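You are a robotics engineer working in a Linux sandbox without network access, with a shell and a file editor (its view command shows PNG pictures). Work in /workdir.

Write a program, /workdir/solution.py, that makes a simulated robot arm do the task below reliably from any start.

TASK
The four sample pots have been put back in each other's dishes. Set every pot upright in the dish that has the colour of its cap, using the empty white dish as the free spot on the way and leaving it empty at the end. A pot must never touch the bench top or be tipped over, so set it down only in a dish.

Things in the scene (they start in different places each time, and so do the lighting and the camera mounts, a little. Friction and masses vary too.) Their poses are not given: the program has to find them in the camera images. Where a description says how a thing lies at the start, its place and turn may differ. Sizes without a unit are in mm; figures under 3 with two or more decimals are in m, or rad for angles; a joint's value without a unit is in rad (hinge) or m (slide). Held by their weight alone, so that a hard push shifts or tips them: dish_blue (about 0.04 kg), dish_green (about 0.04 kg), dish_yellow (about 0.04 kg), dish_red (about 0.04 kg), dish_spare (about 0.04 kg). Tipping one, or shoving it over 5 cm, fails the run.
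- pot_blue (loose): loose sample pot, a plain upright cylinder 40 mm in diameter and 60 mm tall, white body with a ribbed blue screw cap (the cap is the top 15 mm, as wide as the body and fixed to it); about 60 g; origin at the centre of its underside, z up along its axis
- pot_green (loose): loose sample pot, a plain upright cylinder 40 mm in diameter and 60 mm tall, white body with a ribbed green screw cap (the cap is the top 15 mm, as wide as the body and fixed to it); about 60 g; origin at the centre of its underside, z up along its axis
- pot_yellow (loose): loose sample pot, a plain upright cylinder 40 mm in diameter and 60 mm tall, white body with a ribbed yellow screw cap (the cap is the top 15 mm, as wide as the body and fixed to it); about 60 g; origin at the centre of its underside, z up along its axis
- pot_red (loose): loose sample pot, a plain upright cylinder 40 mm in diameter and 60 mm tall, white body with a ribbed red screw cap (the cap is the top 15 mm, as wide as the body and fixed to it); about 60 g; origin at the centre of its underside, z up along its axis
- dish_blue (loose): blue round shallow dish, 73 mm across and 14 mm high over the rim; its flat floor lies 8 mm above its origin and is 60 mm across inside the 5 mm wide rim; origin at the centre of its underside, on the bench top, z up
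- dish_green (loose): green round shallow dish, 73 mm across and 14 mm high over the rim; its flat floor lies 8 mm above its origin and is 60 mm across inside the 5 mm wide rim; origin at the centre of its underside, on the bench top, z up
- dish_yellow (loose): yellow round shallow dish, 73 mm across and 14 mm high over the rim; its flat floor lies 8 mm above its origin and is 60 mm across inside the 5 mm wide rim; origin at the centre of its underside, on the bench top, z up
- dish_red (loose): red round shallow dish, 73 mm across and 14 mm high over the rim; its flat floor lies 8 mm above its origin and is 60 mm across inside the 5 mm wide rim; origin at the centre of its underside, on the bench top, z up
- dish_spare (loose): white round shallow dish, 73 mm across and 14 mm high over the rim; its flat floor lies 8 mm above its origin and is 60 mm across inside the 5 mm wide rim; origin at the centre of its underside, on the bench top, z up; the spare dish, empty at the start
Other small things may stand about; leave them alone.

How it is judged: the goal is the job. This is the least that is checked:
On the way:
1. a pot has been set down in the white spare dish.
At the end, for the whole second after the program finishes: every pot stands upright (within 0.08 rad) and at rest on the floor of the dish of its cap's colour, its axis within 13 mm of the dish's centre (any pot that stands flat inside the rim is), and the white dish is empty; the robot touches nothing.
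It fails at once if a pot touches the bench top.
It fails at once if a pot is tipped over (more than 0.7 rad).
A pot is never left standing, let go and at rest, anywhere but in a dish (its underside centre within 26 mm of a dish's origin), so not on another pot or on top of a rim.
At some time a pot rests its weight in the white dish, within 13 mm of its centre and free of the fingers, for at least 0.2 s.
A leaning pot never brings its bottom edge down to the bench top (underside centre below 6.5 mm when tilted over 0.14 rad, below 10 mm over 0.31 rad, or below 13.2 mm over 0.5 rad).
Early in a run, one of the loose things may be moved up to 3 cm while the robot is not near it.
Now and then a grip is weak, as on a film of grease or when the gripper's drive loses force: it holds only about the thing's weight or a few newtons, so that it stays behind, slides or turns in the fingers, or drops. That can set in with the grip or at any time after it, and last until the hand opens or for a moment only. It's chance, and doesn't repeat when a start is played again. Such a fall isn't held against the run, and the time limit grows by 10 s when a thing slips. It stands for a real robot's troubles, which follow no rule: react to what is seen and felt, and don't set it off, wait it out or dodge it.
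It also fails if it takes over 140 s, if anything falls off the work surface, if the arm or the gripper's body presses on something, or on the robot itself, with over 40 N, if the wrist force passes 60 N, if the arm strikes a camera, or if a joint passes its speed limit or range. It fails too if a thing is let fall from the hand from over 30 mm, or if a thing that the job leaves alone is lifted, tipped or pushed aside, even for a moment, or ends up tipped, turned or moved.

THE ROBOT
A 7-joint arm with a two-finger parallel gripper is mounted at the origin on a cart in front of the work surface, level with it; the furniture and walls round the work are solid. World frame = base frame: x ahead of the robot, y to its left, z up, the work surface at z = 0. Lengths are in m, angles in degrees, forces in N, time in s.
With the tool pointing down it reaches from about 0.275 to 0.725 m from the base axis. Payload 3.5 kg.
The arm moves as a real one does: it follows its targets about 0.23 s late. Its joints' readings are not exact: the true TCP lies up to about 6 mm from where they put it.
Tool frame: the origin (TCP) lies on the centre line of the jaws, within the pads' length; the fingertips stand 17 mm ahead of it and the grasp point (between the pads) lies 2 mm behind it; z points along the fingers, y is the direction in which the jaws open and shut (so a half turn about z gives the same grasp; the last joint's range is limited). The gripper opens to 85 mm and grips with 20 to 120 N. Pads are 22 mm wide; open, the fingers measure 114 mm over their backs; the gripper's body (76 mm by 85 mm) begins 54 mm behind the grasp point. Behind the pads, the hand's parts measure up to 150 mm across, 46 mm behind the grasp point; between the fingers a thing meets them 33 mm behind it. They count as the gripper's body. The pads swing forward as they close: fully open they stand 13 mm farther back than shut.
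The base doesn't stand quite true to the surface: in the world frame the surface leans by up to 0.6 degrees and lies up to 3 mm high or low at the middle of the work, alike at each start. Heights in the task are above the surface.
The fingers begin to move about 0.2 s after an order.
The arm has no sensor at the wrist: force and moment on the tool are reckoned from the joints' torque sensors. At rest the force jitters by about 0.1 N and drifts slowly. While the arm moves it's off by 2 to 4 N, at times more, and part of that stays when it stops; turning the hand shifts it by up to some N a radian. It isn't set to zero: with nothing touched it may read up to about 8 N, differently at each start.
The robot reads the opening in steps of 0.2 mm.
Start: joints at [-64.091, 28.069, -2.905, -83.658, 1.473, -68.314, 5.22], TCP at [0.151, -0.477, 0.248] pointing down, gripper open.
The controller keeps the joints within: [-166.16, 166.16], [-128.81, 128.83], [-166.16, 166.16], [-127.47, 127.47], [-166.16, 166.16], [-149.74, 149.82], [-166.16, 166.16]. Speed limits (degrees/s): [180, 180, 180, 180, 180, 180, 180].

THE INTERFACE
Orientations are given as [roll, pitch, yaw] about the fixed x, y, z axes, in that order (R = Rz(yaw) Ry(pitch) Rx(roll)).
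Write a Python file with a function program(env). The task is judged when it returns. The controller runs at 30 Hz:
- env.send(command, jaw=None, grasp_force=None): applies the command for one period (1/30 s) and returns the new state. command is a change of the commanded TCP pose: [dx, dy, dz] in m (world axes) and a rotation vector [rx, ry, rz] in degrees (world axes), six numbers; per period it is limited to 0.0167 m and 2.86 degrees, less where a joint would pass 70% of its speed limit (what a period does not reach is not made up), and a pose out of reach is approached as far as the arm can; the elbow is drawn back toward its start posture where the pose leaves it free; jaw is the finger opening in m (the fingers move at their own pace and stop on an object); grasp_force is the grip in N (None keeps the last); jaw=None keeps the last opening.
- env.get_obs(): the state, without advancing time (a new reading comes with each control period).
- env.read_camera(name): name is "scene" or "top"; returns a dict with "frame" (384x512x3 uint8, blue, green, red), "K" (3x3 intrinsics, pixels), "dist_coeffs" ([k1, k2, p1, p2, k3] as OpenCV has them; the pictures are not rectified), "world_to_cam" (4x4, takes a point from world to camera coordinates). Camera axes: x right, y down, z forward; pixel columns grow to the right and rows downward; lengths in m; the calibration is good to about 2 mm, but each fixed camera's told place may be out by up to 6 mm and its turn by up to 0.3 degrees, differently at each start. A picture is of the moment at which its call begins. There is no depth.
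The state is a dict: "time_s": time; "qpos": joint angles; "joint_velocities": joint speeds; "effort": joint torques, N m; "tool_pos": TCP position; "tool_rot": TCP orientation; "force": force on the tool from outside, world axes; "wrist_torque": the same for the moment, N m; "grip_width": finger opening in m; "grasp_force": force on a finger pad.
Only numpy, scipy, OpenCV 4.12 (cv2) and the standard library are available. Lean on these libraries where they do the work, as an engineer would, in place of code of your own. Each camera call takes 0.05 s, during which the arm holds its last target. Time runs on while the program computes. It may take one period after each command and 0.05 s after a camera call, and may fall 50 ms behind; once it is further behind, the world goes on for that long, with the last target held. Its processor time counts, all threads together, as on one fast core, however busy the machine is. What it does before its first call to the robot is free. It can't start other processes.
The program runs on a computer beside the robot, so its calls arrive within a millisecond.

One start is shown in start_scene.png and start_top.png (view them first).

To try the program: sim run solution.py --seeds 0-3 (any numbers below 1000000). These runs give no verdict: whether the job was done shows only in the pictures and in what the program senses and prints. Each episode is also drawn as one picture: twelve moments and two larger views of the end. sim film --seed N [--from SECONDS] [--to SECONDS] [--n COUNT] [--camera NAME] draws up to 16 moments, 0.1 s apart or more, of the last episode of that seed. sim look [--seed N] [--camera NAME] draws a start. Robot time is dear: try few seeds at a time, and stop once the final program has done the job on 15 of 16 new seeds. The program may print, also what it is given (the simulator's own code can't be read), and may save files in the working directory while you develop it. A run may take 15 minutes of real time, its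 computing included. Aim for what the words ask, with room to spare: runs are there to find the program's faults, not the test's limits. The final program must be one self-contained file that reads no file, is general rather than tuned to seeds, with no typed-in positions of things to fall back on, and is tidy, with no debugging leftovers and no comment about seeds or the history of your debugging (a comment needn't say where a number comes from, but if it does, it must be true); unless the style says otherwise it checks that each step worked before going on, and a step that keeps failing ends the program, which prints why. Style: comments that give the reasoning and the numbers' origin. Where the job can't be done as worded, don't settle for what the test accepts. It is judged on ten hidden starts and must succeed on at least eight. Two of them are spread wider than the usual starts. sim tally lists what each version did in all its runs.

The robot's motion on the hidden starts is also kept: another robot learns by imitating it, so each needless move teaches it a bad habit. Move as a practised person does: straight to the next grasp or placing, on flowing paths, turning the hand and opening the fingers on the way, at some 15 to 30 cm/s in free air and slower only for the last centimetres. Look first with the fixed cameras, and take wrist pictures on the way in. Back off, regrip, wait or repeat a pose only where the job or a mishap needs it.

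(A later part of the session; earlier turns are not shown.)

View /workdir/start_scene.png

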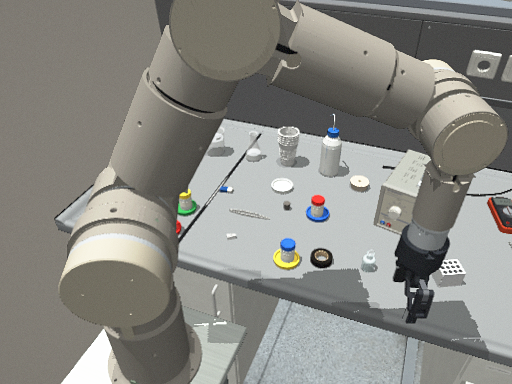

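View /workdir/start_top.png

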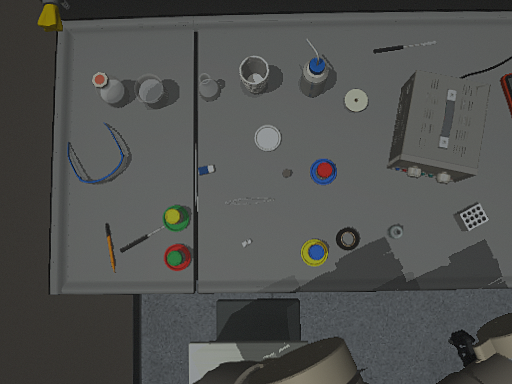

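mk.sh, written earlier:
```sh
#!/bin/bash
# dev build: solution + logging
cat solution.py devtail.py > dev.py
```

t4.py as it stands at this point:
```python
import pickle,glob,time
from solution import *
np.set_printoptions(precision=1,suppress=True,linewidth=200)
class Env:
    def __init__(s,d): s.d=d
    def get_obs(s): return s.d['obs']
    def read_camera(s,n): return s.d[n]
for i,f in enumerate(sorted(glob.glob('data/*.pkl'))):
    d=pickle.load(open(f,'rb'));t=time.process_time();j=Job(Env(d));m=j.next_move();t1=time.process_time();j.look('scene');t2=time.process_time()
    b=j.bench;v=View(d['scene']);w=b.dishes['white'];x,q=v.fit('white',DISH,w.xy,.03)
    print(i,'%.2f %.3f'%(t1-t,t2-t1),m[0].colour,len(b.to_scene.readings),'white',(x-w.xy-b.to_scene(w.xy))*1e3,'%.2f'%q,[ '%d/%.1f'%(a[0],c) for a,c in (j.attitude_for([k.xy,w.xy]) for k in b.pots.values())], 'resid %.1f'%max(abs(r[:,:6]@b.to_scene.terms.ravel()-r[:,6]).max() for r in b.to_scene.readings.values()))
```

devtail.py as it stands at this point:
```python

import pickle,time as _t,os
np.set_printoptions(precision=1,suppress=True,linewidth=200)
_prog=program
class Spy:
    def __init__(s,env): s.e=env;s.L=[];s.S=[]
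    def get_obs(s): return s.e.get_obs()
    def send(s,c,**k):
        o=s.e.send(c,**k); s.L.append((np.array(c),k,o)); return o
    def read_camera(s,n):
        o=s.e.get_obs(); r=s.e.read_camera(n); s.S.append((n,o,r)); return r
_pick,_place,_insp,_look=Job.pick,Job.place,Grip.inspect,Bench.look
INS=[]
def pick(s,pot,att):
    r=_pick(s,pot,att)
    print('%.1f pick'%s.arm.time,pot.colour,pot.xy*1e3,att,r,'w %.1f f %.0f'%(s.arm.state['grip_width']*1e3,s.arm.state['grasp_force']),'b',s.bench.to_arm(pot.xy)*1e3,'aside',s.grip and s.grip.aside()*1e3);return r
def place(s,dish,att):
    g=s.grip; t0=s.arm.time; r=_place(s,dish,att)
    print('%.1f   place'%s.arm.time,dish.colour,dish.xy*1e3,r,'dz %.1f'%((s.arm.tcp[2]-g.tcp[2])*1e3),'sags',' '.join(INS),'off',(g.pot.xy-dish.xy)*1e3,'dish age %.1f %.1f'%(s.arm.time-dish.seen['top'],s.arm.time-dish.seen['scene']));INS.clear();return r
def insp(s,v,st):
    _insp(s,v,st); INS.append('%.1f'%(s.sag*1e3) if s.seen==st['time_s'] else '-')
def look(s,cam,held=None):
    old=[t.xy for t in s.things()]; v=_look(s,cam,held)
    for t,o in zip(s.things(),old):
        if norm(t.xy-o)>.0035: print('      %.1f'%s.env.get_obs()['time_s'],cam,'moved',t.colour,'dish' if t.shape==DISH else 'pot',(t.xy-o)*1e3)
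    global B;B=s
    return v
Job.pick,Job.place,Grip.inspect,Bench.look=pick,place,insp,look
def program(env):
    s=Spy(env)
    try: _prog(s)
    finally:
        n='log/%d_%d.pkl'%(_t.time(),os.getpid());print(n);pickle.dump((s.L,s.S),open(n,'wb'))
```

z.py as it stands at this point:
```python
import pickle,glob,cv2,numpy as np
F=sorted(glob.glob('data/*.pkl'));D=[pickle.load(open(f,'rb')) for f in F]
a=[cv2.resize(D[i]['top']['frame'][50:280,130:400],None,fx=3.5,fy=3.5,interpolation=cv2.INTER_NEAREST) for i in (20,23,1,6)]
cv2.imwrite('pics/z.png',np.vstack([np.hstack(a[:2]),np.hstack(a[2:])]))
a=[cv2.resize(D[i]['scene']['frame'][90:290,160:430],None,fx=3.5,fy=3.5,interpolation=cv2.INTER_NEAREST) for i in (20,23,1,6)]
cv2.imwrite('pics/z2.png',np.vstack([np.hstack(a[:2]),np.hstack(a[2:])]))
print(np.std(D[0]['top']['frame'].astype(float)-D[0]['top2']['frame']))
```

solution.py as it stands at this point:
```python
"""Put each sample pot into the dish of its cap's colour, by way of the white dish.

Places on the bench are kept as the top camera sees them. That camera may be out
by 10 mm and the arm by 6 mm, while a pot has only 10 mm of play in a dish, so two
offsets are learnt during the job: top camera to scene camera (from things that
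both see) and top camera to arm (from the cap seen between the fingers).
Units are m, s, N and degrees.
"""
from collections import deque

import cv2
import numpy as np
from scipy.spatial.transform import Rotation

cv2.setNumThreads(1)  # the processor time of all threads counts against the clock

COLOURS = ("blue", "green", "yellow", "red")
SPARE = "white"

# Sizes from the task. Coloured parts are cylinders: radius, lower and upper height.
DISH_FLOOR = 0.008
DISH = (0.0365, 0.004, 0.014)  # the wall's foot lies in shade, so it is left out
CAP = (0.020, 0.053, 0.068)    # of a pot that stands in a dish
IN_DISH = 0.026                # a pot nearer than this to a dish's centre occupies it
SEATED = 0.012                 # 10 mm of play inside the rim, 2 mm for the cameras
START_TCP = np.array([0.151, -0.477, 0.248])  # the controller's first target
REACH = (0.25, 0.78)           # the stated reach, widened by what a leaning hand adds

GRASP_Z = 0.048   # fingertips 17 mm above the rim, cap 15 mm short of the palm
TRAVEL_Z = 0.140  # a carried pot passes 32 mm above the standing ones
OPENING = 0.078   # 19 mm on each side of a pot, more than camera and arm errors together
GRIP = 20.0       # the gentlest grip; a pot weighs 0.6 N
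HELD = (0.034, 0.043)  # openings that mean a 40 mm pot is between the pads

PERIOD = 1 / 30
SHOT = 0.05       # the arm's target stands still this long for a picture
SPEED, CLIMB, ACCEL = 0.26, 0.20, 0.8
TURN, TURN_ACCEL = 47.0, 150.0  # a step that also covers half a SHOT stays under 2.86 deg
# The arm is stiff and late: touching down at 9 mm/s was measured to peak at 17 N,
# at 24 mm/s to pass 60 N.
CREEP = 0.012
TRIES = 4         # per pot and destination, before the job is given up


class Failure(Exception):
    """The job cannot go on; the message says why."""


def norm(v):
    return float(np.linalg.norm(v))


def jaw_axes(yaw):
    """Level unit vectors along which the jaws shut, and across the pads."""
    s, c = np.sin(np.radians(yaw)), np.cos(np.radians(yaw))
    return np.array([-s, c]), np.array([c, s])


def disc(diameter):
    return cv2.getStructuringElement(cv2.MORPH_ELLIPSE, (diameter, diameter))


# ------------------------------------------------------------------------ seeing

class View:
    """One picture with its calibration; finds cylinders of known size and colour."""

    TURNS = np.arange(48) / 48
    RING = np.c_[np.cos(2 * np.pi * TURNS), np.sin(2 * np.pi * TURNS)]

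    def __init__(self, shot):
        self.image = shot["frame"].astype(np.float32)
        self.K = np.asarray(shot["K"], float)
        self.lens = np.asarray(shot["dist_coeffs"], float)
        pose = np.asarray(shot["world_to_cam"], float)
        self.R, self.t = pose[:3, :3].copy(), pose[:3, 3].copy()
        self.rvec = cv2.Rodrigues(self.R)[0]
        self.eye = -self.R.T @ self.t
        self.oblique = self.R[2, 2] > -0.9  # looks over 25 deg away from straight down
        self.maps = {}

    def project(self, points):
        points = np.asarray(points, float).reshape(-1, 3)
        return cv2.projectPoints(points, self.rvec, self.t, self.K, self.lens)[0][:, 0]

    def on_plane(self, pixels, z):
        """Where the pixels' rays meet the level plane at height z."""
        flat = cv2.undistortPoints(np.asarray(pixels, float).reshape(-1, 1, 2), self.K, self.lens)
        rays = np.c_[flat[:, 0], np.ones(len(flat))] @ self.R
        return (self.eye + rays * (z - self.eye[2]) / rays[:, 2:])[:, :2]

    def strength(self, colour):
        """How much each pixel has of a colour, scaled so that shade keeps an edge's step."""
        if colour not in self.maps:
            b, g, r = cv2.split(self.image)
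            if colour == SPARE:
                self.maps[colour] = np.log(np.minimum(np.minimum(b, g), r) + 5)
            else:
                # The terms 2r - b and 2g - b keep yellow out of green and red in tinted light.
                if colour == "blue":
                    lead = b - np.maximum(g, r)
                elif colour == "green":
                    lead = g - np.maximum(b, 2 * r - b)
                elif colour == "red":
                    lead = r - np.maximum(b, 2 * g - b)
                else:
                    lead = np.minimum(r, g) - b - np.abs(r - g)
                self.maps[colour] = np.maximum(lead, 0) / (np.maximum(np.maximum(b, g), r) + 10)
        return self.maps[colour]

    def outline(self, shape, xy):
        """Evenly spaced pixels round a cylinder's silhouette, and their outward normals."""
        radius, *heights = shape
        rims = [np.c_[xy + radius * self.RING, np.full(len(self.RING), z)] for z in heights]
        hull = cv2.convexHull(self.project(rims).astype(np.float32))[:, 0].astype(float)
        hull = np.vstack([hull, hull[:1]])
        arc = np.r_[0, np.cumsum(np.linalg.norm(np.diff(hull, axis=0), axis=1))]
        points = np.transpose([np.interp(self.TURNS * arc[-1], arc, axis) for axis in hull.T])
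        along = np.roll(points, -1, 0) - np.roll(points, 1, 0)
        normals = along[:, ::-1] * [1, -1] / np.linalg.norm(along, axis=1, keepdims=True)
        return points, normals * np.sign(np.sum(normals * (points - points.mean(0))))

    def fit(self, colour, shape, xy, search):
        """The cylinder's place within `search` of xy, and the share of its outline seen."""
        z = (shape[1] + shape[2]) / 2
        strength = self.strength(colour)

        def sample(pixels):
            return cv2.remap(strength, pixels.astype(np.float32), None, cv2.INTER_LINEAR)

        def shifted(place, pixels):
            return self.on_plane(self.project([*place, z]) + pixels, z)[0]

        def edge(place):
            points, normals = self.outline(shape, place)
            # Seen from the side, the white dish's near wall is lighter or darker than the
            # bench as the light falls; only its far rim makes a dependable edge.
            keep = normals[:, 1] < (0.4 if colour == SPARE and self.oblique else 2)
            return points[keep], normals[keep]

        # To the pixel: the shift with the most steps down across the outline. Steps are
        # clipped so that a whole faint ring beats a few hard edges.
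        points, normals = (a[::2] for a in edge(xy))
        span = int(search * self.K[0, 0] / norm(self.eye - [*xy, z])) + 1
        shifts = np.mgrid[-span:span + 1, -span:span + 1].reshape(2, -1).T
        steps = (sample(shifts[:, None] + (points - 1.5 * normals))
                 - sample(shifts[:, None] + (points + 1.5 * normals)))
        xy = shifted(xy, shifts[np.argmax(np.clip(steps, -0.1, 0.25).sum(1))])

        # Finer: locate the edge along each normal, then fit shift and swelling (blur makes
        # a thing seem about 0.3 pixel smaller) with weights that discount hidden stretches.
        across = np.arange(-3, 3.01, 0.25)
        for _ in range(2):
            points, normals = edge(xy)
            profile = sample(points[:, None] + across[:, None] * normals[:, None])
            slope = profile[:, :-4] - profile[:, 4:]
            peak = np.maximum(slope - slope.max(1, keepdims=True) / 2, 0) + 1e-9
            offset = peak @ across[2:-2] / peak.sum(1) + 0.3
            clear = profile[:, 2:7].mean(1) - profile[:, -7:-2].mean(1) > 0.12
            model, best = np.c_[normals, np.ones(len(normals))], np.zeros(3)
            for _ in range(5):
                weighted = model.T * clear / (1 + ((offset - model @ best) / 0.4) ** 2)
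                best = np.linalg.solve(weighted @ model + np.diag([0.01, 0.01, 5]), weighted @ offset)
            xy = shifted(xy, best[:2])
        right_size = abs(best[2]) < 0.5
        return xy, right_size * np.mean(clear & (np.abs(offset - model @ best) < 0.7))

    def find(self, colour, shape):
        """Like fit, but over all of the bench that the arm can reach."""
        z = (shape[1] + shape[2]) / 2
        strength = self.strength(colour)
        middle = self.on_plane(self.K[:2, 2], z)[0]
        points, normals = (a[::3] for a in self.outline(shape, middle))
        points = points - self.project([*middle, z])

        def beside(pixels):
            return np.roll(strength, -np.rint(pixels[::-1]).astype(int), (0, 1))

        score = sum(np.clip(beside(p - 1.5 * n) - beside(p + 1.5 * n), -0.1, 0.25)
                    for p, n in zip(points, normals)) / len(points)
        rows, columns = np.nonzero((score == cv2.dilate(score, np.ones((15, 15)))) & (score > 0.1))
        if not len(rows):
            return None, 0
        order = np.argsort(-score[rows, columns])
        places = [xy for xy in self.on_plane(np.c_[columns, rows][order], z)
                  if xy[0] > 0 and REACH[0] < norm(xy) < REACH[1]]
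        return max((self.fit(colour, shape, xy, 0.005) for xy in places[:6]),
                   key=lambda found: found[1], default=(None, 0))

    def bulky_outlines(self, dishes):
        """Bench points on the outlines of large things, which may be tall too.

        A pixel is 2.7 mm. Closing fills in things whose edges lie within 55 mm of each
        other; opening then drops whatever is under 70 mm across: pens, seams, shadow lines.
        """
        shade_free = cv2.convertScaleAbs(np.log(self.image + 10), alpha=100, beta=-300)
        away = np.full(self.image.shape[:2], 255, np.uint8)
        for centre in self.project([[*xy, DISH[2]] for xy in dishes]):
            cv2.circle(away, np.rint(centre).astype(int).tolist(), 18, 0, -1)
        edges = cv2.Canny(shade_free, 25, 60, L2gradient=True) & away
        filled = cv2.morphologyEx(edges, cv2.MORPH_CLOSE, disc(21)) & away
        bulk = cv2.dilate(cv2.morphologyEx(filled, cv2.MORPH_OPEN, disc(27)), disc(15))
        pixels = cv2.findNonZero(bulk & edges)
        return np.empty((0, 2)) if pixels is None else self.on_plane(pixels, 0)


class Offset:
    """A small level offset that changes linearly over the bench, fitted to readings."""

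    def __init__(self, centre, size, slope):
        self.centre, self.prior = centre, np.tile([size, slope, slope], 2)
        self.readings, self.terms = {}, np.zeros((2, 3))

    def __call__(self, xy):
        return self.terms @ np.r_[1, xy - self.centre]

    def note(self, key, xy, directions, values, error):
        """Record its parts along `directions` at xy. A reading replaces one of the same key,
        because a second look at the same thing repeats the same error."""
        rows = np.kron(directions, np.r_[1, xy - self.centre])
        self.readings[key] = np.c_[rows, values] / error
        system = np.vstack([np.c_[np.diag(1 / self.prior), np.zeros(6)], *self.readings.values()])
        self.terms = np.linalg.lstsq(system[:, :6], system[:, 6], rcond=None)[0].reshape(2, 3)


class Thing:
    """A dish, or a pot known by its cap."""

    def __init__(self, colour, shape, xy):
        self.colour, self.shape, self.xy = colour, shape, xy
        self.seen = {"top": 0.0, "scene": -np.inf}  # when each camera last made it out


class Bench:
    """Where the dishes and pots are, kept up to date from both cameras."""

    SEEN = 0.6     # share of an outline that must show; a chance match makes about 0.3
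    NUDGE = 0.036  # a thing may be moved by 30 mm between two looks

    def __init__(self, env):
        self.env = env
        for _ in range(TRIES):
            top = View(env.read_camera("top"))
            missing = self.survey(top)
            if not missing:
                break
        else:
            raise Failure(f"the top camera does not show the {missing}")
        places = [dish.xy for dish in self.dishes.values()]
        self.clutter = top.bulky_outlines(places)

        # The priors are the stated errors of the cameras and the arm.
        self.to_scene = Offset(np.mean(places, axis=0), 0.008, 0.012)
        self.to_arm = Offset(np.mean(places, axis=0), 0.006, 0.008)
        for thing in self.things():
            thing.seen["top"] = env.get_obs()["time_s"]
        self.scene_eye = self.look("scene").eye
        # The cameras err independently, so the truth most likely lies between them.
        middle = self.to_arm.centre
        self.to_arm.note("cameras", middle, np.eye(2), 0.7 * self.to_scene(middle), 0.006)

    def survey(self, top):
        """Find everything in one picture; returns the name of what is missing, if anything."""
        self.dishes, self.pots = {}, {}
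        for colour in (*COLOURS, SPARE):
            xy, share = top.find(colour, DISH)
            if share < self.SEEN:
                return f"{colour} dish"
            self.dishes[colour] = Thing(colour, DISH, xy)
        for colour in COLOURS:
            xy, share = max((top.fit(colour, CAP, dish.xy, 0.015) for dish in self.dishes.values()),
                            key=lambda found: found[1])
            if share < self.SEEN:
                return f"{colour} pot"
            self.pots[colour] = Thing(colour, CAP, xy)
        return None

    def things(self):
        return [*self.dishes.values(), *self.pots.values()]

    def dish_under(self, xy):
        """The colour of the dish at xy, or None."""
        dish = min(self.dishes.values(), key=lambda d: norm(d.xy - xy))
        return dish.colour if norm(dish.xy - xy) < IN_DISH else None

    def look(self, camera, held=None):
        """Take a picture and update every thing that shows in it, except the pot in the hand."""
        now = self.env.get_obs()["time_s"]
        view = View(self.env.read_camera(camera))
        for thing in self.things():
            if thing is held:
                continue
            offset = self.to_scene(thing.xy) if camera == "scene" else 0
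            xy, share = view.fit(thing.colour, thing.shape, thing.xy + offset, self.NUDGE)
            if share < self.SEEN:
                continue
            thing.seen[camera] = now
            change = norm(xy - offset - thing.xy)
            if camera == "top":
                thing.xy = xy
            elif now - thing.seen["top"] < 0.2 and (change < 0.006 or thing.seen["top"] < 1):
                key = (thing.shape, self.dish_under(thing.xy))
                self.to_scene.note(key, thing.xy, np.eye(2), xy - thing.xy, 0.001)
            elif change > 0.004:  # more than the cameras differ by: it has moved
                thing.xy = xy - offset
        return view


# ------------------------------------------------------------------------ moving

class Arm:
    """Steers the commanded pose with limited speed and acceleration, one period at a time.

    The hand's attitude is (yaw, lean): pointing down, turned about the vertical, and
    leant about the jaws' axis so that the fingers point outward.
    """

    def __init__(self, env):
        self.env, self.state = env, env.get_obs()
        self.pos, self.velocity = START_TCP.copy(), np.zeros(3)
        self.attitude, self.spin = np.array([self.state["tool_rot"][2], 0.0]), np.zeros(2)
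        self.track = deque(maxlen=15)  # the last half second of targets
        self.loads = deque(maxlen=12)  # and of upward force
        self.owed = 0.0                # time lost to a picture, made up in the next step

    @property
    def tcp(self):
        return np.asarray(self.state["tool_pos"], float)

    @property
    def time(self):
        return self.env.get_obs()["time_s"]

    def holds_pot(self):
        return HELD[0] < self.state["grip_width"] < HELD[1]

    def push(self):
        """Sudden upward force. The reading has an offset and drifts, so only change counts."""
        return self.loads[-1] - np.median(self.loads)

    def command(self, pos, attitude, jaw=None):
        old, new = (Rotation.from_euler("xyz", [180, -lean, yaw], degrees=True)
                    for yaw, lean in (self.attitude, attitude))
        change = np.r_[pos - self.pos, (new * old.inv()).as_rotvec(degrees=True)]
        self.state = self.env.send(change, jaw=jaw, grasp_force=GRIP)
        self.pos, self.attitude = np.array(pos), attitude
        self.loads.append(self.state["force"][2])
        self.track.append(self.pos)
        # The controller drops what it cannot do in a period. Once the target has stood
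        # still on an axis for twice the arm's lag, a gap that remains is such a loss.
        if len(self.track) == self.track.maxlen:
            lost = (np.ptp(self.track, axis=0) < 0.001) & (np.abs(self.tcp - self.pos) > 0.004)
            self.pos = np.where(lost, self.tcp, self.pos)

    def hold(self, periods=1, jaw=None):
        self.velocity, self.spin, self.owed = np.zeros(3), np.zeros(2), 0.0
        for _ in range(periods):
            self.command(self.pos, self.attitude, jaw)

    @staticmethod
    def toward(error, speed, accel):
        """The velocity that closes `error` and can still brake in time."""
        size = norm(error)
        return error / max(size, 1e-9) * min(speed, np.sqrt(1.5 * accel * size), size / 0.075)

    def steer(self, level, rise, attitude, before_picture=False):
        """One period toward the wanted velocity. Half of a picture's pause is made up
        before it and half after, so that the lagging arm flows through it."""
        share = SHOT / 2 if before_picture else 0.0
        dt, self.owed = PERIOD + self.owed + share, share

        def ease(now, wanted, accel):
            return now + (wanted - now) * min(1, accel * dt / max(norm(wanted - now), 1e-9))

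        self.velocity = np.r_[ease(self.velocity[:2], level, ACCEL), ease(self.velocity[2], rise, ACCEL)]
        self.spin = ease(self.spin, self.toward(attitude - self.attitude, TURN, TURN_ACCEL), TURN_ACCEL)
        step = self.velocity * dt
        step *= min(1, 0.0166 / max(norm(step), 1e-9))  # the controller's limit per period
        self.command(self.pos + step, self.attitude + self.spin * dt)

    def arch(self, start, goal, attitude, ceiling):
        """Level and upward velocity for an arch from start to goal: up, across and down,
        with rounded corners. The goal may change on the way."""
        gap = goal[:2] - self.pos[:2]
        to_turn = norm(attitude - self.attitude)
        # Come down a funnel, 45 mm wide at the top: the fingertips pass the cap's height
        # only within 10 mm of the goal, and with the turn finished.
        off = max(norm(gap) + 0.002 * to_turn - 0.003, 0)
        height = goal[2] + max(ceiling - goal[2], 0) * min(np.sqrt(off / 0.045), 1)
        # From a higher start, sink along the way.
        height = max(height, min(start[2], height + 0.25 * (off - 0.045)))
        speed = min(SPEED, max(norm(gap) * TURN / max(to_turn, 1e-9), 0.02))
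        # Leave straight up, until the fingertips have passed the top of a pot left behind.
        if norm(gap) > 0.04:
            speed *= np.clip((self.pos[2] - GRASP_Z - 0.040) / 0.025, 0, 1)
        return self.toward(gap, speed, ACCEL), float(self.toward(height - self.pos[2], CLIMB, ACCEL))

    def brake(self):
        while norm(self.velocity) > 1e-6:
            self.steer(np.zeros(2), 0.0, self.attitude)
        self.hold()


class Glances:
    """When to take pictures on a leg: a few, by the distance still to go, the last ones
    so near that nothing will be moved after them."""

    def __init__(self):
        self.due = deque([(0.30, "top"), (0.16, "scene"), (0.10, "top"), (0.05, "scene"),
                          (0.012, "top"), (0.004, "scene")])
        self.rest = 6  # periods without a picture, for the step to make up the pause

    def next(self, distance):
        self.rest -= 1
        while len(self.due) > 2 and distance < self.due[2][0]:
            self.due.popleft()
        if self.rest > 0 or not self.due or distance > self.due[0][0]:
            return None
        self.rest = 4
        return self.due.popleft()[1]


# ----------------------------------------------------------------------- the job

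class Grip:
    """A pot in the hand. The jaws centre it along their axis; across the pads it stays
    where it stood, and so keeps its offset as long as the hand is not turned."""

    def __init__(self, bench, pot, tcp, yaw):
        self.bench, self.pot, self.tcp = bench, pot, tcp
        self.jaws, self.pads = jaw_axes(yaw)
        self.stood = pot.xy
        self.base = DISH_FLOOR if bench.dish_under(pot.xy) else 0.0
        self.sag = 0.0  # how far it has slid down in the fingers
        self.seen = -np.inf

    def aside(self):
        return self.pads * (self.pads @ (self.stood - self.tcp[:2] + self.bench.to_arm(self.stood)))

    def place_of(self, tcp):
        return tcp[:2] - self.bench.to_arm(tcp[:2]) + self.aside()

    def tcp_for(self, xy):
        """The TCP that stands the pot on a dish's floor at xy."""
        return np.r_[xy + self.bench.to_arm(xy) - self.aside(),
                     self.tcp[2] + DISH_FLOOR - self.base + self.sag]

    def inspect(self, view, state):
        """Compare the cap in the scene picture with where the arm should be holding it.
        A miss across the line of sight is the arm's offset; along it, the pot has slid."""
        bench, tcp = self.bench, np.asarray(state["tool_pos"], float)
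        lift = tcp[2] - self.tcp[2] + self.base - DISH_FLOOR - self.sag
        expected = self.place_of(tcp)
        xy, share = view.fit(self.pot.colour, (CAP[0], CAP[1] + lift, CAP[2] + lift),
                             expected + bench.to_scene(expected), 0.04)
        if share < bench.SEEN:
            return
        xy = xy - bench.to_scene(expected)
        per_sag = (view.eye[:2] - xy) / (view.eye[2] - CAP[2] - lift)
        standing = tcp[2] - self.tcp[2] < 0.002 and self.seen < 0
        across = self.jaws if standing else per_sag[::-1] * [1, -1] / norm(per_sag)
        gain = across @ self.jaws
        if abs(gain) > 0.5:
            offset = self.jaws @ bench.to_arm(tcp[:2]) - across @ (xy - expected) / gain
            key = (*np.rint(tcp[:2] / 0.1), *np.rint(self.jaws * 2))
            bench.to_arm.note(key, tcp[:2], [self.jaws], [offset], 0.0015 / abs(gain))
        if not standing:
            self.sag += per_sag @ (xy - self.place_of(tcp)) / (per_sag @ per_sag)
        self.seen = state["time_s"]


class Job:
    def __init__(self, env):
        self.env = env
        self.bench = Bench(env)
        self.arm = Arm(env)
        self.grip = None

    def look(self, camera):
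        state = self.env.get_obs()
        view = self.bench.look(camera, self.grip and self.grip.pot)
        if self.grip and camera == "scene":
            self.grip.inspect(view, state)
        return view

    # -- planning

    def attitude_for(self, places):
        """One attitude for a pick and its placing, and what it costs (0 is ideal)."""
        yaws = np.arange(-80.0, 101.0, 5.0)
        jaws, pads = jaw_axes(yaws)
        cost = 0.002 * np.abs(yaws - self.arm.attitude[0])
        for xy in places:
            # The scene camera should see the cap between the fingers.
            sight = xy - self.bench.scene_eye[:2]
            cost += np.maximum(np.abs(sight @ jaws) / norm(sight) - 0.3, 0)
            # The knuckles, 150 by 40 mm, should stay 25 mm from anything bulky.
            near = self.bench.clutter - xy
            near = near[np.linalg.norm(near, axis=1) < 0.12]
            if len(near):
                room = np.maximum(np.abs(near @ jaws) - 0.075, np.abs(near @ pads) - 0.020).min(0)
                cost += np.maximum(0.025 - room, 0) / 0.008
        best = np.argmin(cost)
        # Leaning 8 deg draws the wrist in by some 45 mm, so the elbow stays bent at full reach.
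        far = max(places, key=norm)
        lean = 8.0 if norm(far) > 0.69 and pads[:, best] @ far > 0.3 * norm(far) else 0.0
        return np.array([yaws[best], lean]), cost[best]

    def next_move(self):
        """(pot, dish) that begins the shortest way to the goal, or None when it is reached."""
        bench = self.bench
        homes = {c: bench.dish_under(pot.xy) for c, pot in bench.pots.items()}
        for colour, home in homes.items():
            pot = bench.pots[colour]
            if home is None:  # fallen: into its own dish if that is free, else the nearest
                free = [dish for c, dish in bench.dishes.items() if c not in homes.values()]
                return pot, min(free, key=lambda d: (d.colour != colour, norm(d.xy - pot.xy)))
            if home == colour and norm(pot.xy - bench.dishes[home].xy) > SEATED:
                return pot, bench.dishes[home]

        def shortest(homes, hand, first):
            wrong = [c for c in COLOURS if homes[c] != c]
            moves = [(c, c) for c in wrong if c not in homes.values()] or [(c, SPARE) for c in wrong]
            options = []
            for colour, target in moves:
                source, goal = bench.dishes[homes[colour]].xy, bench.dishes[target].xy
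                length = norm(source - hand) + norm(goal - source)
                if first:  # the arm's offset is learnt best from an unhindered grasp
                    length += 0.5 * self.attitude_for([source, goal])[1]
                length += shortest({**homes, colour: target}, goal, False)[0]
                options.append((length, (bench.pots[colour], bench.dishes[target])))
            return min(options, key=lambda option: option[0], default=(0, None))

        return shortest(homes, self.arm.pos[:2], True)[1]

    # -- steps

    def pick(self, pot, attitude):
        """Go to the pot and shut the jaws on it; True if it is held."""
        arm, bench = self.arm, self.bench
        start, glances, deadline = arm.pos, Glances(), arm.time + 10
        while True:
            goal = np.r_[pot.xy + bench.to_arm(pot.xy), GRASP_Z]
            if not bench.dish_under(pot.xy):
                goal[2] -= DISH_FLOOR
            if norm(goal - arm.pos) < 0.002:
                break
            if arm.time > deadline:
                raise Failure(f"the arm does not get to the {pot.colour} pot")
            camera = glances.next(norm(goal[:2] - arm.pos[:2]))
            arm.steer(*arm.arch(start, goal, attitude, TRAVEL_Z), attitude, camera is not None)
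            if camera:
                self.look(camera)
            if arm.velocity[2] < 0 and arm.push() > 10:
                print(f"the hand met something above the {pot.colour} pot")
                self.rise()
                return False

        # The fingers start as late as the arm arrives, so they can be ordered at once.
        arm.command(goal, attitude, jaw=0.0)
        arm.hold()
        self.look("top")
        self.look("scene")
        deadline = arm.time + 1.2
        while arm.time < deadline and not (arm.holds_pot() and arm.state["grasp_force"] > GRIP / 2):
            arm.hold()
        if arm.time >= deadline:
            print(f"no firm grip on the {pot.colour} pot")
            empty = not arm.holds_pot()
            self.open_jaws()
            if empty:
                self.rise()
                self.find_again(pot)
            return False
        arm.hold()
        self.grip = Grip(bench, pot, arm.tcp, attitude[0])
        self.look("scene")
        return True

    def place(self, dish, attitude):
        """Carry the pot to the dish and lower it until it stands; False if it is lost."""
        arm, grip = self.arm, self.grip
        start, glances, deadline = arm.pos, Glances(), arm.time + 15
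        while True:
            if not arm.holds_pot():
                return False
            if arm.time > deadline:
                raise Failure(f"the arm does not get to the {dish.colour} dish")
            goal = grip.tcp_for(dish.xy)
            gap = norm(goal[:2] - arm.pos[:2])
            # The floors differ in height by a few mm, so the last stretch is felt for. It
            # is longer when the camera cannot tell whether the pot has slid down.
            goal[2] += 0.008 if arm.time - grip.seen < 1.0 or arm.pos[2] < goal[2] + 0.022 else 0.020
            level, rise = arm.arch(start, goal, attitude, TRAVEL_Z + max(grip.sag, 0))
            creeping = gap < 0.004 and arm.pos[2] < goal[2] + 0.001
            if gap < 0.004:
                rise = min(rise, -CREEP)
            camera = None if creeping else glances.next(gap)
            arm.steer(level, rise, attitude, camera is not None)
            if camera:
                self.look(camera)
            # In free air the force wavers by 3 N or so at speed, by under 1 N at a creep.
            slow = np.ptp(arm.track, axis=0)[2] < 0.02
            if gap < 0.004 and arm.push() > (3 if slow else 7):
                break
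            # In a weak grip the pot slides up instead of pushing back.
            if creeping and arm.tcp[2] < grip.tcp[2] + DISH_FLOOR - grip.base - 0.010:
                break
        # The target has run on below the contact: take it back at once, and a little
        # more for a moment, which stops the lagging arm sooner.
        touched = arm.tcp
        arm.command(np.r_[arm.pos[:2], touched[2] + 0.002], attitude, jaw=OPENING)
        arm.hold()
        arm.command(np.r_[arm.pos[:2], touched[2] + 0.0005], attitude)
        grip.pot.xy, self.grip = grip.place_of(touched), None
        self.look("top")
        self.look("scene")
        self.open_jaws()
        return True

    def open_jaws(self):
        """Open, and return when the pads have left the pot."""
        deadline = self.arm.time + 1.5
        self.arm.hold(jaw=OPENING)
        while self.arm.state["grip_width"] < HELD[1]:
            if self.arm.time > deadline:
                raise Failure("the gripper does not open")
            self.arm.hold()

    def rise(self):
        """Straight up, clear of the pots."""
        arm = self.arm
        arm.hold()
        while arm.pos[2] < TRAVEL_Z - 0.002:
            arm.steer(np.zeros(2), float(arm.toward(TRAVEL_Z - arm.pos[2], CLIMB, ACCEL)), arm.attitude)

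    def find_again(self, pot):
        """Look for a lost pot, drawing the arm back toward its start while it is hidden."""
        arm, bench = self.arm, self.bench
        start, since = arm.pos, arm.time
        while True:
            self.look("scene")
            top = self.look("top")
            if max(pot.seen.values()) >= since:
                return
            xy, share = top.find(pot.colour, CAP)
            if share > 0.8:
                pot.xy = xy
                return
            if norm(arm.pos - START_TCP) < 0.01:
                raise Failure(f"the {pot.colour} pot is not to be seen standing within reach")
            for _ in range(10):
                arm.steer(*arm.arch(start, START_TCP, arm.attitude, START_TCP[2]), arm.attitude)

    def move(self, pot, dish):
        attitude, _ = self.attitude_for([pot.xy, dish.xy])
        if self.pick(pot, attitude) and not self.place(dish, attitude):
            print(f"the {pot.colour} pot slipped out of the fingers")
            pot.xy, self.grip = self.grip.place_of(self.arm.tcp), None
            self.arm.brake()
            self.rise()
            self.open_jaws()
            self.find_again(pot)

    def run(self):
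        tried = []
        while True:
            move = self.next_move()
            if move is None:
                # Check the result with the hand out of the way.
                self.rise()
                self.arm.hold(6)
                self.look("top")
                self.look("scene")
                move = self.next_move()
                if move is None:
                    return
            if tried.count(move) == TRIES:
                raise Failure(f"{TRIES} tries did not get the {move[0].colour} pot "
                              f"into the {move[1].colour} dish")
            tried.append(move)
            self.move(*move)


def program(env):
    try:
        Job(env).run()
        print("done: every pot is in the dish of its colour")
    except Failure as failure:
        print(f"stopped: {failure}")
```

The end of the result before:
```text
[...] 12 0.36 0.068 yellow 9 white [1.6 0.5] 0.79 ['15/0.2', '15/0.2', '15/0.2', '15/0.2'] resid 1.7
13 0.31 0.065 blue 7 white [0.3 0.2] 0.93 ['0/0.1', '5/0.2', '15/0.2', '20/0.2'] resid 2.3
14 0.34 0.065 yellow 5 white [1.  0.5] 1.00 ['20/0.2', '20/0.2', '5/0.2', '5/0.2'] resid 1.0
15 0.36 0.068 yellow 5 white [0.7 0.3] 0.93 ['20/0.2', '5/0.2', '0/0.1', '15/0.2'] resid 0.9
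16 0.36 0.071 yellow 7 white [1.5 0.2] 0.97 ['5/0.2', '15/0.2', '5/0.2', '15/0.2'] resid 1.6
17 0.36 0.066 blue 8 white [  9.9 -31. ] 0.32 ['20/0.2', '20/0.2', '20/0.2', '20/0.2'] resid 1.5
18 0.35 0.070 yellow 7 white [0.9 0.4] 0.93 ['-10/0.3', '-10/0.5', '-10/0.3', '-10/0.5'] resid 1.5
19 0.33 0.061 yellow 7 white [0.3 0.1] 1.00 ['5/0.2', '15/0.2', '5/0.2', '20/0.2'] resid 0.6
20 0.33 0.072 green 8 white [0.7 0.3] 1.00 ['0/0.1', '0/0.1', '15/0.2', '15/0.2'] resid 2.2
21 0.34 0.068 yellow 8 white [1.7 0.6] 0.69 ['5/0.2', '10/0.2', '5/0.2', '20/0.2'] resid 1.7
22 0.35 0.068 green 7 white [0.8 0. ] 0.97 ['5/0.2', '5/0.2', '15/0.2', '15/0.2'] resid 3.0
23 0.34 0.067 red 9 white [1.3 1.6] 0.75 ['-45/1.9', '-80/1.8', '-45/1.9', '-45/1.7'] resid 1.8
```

```bash
cd /workdir; cat > t5.py <<'E'
exec(open('t4.py').read().split('for i,f')[0])
import cProfile,pstats
d=pickle.load(open(sorted(glob.glob('data/*.pkl'))[0],'rb'));j=Job(Env(d))
t=time.process_time();[j.look('top') for _ in range(20)];print((time.process_time()-t)/20)
cProfile.run("[j.look('top') for _ in range(20)]",'p');pstats.Stats('p').sort_stats('tottime').print_stats(8)
E
python3 t5.py; rm p
```

```text
0.09811830125000001
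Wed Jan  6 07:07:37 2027    p

         219483 function calls in 1.715 seconds

   Ordered by: internal time
   List reduced from 126 to 8 due to restriction <8>

   ncalls  tottime  percall  cumtime  percall filename:lineno(function)
     1080    0.316    0.000    0.316    0.000 {projectPoints}
      180    0.208    0.001    1.675    0.009 /workdir/solution.py:123(fit)
      100    0.156    0.002    0.156    0.002 {split}
      180    0.133    0.001    0.289    0.002 /workdir/solution.py:92(strength)
      720    0.118    0.000    0.118    0.000 {remap}
      540    0.086    0.000    0.546    0.001 /workdir/solution.py:111(outline)
```

```bash
cd /workdir; python3 - <<'E'
s=open('solution.py').read()
def rep(a,b):
    global s
    assert s.count(a)==1,(s.count(a),a)
    s=s.replace(a,b)
rep('''    RING = np.c_[np.cos(2 * np.pi * TURNS), np.sin(2 * np.pi * TURNS)]
''','''    RING = np.c_[np.cos(2 * np.pi * TURNS), np.sin(2 * np.pi * TURNS)][::2]
''')
rep('''        self.image = shot["frame"].astype(np.float32)
''','''        self.frame = shot["frame"]
        self.channels = [channel.astype(np.float32) for channel in cv2.split(self.frame)]
''')
rep("b, g, r = cv2.split(self.image)","b, g, r = self.channels")
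rep("np.log(self.image + 10)","np.log(self.frame + np.float32(10))")
rep("self.image.shape[:2]","self.frame.shape[:2]")
rep("points, normals = (a[::2] for a in edge(xy))","points, normals = (a[::2].astype(np.float32) for a in edge(xy))")
rep("span:span + 1].reshape(2, -1).T\n","span:span + 1].reshape(2, -1).T.astype(np.float32)\n")
rep("pixels.astype(np.float32), None","np.asarray(pixels, np.float32), None")
rep('''            top = View(env.read_camera("top"))
            missing''','''            top, scene = View(env.read_camera("top")), View(env.read_camera("scene"))
            missing''')
rep('''        for thing in self.things():
            thing.seen["top"] = env.get_obs()["time_s"]
        self.scene_eye = self.look("scene").eye
''','''        self.scene_eye = scene.eye
        for thing in self.things():
            xy, share = scene.fit(thing.colour, thing.shape, thing.xy, 0.025)
            if share >= self.SEEN:
                self.pair(thing, xy)
''')
rep('{"top": 0.0, "scene": -np.inf}','{"top": -np.inf, "scene": -np.inf}')
rep('''    def look(self, camera, held=None):
        """Take a picture and update every thing that shows in it, except the pot in the hand."""
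''','''    def pair(self, thing, xy):
        """The scene camera puts at xy a thing that the top camera has only just located."""
        key = (thing.shape, self.dish_under(thing.xy))
        self.to_scene.note(key, thing.xy, np.eye(2), xy - thing.xy, 0.001)

    def look(self, camera, things):
        """Take a picture and update those of the things that show in it."""
''')
rep('''        for thing in self.things():
            if thing is held:
                continue
''','''        for thing in things:
''')
rep('''            elif now - thing.seen["top"] < 0.2 and (change < 0.006 or thing.seen["top"] < 1):
                key = (thing.shape, self.dish_under(thing.xy))
                self.to_scene.note(key, thing.xy, np.eye(2), xy - thing.xy, 0.001)
''','''            elif now - thing.seen["top"] < 0.2 and change < 0.008:
                self.pair(thing, xy)
''')
rep('''    def look(self, camera):
        state = self.env.get_obs()
        view = self.bench.look(camera, self.grip and self.grip.pot)
''','''    def look(self, camera, things=None):
        """Update the given things, or all that stand on the bench, and the pot in the hand."""
        state = self.env.get_obs()
        view = self.bench.look(camera, self.bench.things() if things is None else things)
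''')
rep("def pick(self, pot, attitude):","def pick(self, pot, dish, attitude):")
rep('''                self.look(camera)
            if arm.velocity''','''                self.look(camera, [pot, dish])
            if arm.velocity''')
rep('''        self.look("scene")
        return True
''','''        self.look("scene", [])
        return True
''')
rep("                self.look(camera)\n","                self.look(camera, [dish])\n")
rep("self.pick(pot, attitude)","self.pick(pot, dish, attitude)")
open('solution.py','w').write(s)
s=open('devtail.py').read()
s=s.replace("def pick(s,pot,att):\n    r=_pick(s,pot,att)","def pick(s,pot,d,att):\n    r=_pick(s,pot,d,att)")
open('devtail.py','w').write(s)
E
python3 t4.py | cut -c1-60; ./mk.sh; sim run dev.py --seeds 0
```

```text
0 0.34 0.032 yellow 9 white [1.7 0.1] 1.00 ['5/0.2', '15/0.2
1 0.19 0.033 blue 8 white [1.4 0.5] 0.86 ['15/0.2', '15/0.2'
2 0.19 0.031 blue 8 white [  1.6 -26.8] 0.36 ['20/0.2', '20/
3 0.20 0.031 yellow 7 white [0.7 0.2] 0.89 ['5/0.2', '15/0.2
4 0.21 0.032 red 6 white [2.  0.5] 0.93 ['20/0.2', '15/0.2',
5 0.20 0.031 blue 7 white [-0.2  0.2] 1.00 ['25/0.2', '25/0.
6 0.20 0.032 blue 8 white [  3.5 -35.3] 0.28 ['15/0.2', '65/
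7 0.20 0.032 green 9 white [2.2 0.9] 1.00 ['15/0.2', '5/0.2'
8 0.19 0.033 yellow 7 white [0.8 0.2] 0.66 ['15/0.2', '0/0.1
9 0.20 0.033 red 5 white [0.6 0.4] 0.93 ['5/0.2', '20/0.2', 
10 0.20 0.033 green 7 white [2.1 0.4] 1.00 ['15/0.2', '0/0.1
11 0.18 0.032 blue 7 white [1.4 0.5] 0.83 ['15/0.2', '30/0.6
12 0.20 0.031 yellow 9 white [1.4 0.5] 0.86 ['15/0.2', '15/0
13 0.19 0.033 blue 7 white [0.3 0.2] 0.93 ['0/0.1', '5/0.2',
14 0.20 0.032 yellow 5 white [1.  0.6] 1.00 ['20/0.2', '20/0
15 0.20 0.032 yellow 5 white [0.6 0.3] 0.90 ['20/0.2', '5/0.
16 0.21 0.033 yellow 7 white [1.5 0.2] 0.89 ['5/0.2', '15/0.
17 0.20 0.035 blue 8 white [ 10.1 -30.7] 0.30 ['20/0.2', '20
18 0.20 0.035 yellow 7 white [0.8 0.4] 0.93 ['-10/0.3', '-10
19 0.19 0.037 yellow 7 white [0.3 0.2] 1.00 ['5/0.2', '15/0.
20 0.23 0.034 green 7 white [0.8 0.4] 1.00 ['0/0.1', '0/0.1'
21 0.19 0.035 yellow 8 white [1.9 0.5] 0.62 ['5/0.2', '10/0.
22 0.20 0.035 green 7 white [ 0.7 -0. ] 0.96 ['5/0.2', '5/0.
23 0.21 0.033 red 9 white [1.5 1.6] 0.79 ['-45/1.9', '-80/1.
seed 0: ran (36.89 s, 0.16 s of it while the program computed)
  peaks (forces smoothed over 0.04 s; joint_speed as a share of its limit): {'wrist_N': 33.3, 'joint_speed': 0.37}
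  printed:
    3.6 pick yellow [ 617.7 -185.9] [5. 0.] True w 39.5 f 21 b [-0.7 -3. ] aside [0. 0.]
          4.3 scene moved white dish [  4.  -17.4]
    6.5   place white [ 433.  -139.5] True dz -1.8 sags 0.0 -0.6 -1.1 -0.6 off [-0.1  0.4] dish age 4.3 1.5
    9.6 pick green [654.2 196.3] [15.  0.] True w 39.5 f 21 b [-0.2 -3.4] aside [-0.7 -0.2]
    13.0   place green [ 615.8 -186.1] True dz 0.3 sags 0.0 -0.4 -0.5 0.4 off [ 0.  -0.2] dish age 1.4 0.1
    15.3 pick yellow [ 432.3 -138.8] [15.  0.] True w 39.5 f 21 b [-0.4 -3.4] aside [-0.9 -0.2]
    18.8   place yellow [655.5 197.8] True dz -0.5 sags 0.0 -0.2 -0.7 -0.9 off [-0.2  1.3] dish age 2.6 0.1
    21.0 pick blue [721.8  36.2] [15.  8.] True w 39.5 f 21 b [-0.6 -2.7] aside [-0.9 -0.2]
    24.1   place white [ 432.2 -139.8] True dz -2.8 sags 0.0 -1.4 -1.2 -0.9 off [0.7 0.2] dish age 1.6 0.1
    26.4 pick red [465.   74.4] [15.  8.] True w 39.5 f 22 b [-0.5 -3.5] aside [-1.3 -0.3]
          29.1 scene moved red pot [4.5 2. ]
    29.1   place red [718.9  40.6] True dz 1.6 sags 0.0 -0.4 -0.2 -0.0 off [5.6 2.3] dish age 1.5 0.1
    31.9 pick blue [ 432.  -138.9] [15.  0.] True w 39.5 f 21 b [-0.5 -3.3] aside [-1.4 -0.4]
    34.6   place blue [467.1  73.6] True dz -1.5 sags 0.0 -0.1 -0.2 -0.2 off [0.3 0.4] dish age 2.5 0.1
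    done: every pot is in the dish of its colour
    log/1799219457_1449.pkl
seed 0 drawn, picture: /workdir/pics/film_27_0.png
1 run
```

View /workdir/pics/film_27_0.png

```bash
cd /workdir; cat > pl.py <<'E'
import pickle,glob,sys,numpy as np,cv2
f=sys.argv[1] if len(sys.argv)>1 else sorted(glob.glob('log/17*.pkl'))[-1]
t0,t1=(float(sys.argv[2]),float(sys.argv[3])) if len(sys.argv)>2 else (0,20)
L,S=pickle.load(open(f,'rb'))
t=np.array([o['time_s'] for c,k,o in L]);P=np.array([o['tool_pos'] for c,k,o in L]);F=np.array([o['force'][2] for c,k,o in L])
V=np.diff(P,axis=0)/np.diff(t)[:,None]
rows=[('speed xy/z',[np.hypot(*V.T[:2]),V[:,2]],-.3,.35),('z',[P[1:,2]],0.03,.26),('Fz',[F[1:]-np.median(F)],-10,35),('width/gripF',[np.array([o['grip_width']*1e3 for c,k,o in L[1:]]),np.array([o['grasp_force'] for c,k,o in L[1:]])],0,90)]
W,H=1800,230;im=np.full((H*4,W,3),255,np.uint8);X=lambda t:(t-t0)/(t1-t0)*W
for s in range(int(t0),int(t1)+1): cv2.line(im,(int(X(s)),0),(int(X(s)),H*4),(220,220,220));cv2.putText(im,str(s),(int(X(s)),H*4-3),0,.4,(0,0,0))
for n,o,r in S: cv2.circle(im,(int(X(o['time_s'])),8),3,(0,0,255) if n=='top' else (0,160,0),-1)
for i,(n,ys,a,b) in enumerate(rows):
    cv2.putText(im,'%s %g..%g'%(n,a,b),(3,i*H+28),0,.5,(0,0,0));cv2.line(im,(0,i*H),(W,i*H),(0,0,0))
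    for y,c in zip(ys,((200,0,0),(0,0,200))): cv2.polylines(im,[np.c_[X(t[1:]),(i+1)*H-(y-a)/(b-a)*H].astype(np.int32)],False,c,1,cv2.LINE_AA)
cv2.imwrite('pics/z.png',im)
E
python3 pl.py
```

View /workdir/pics/z.png

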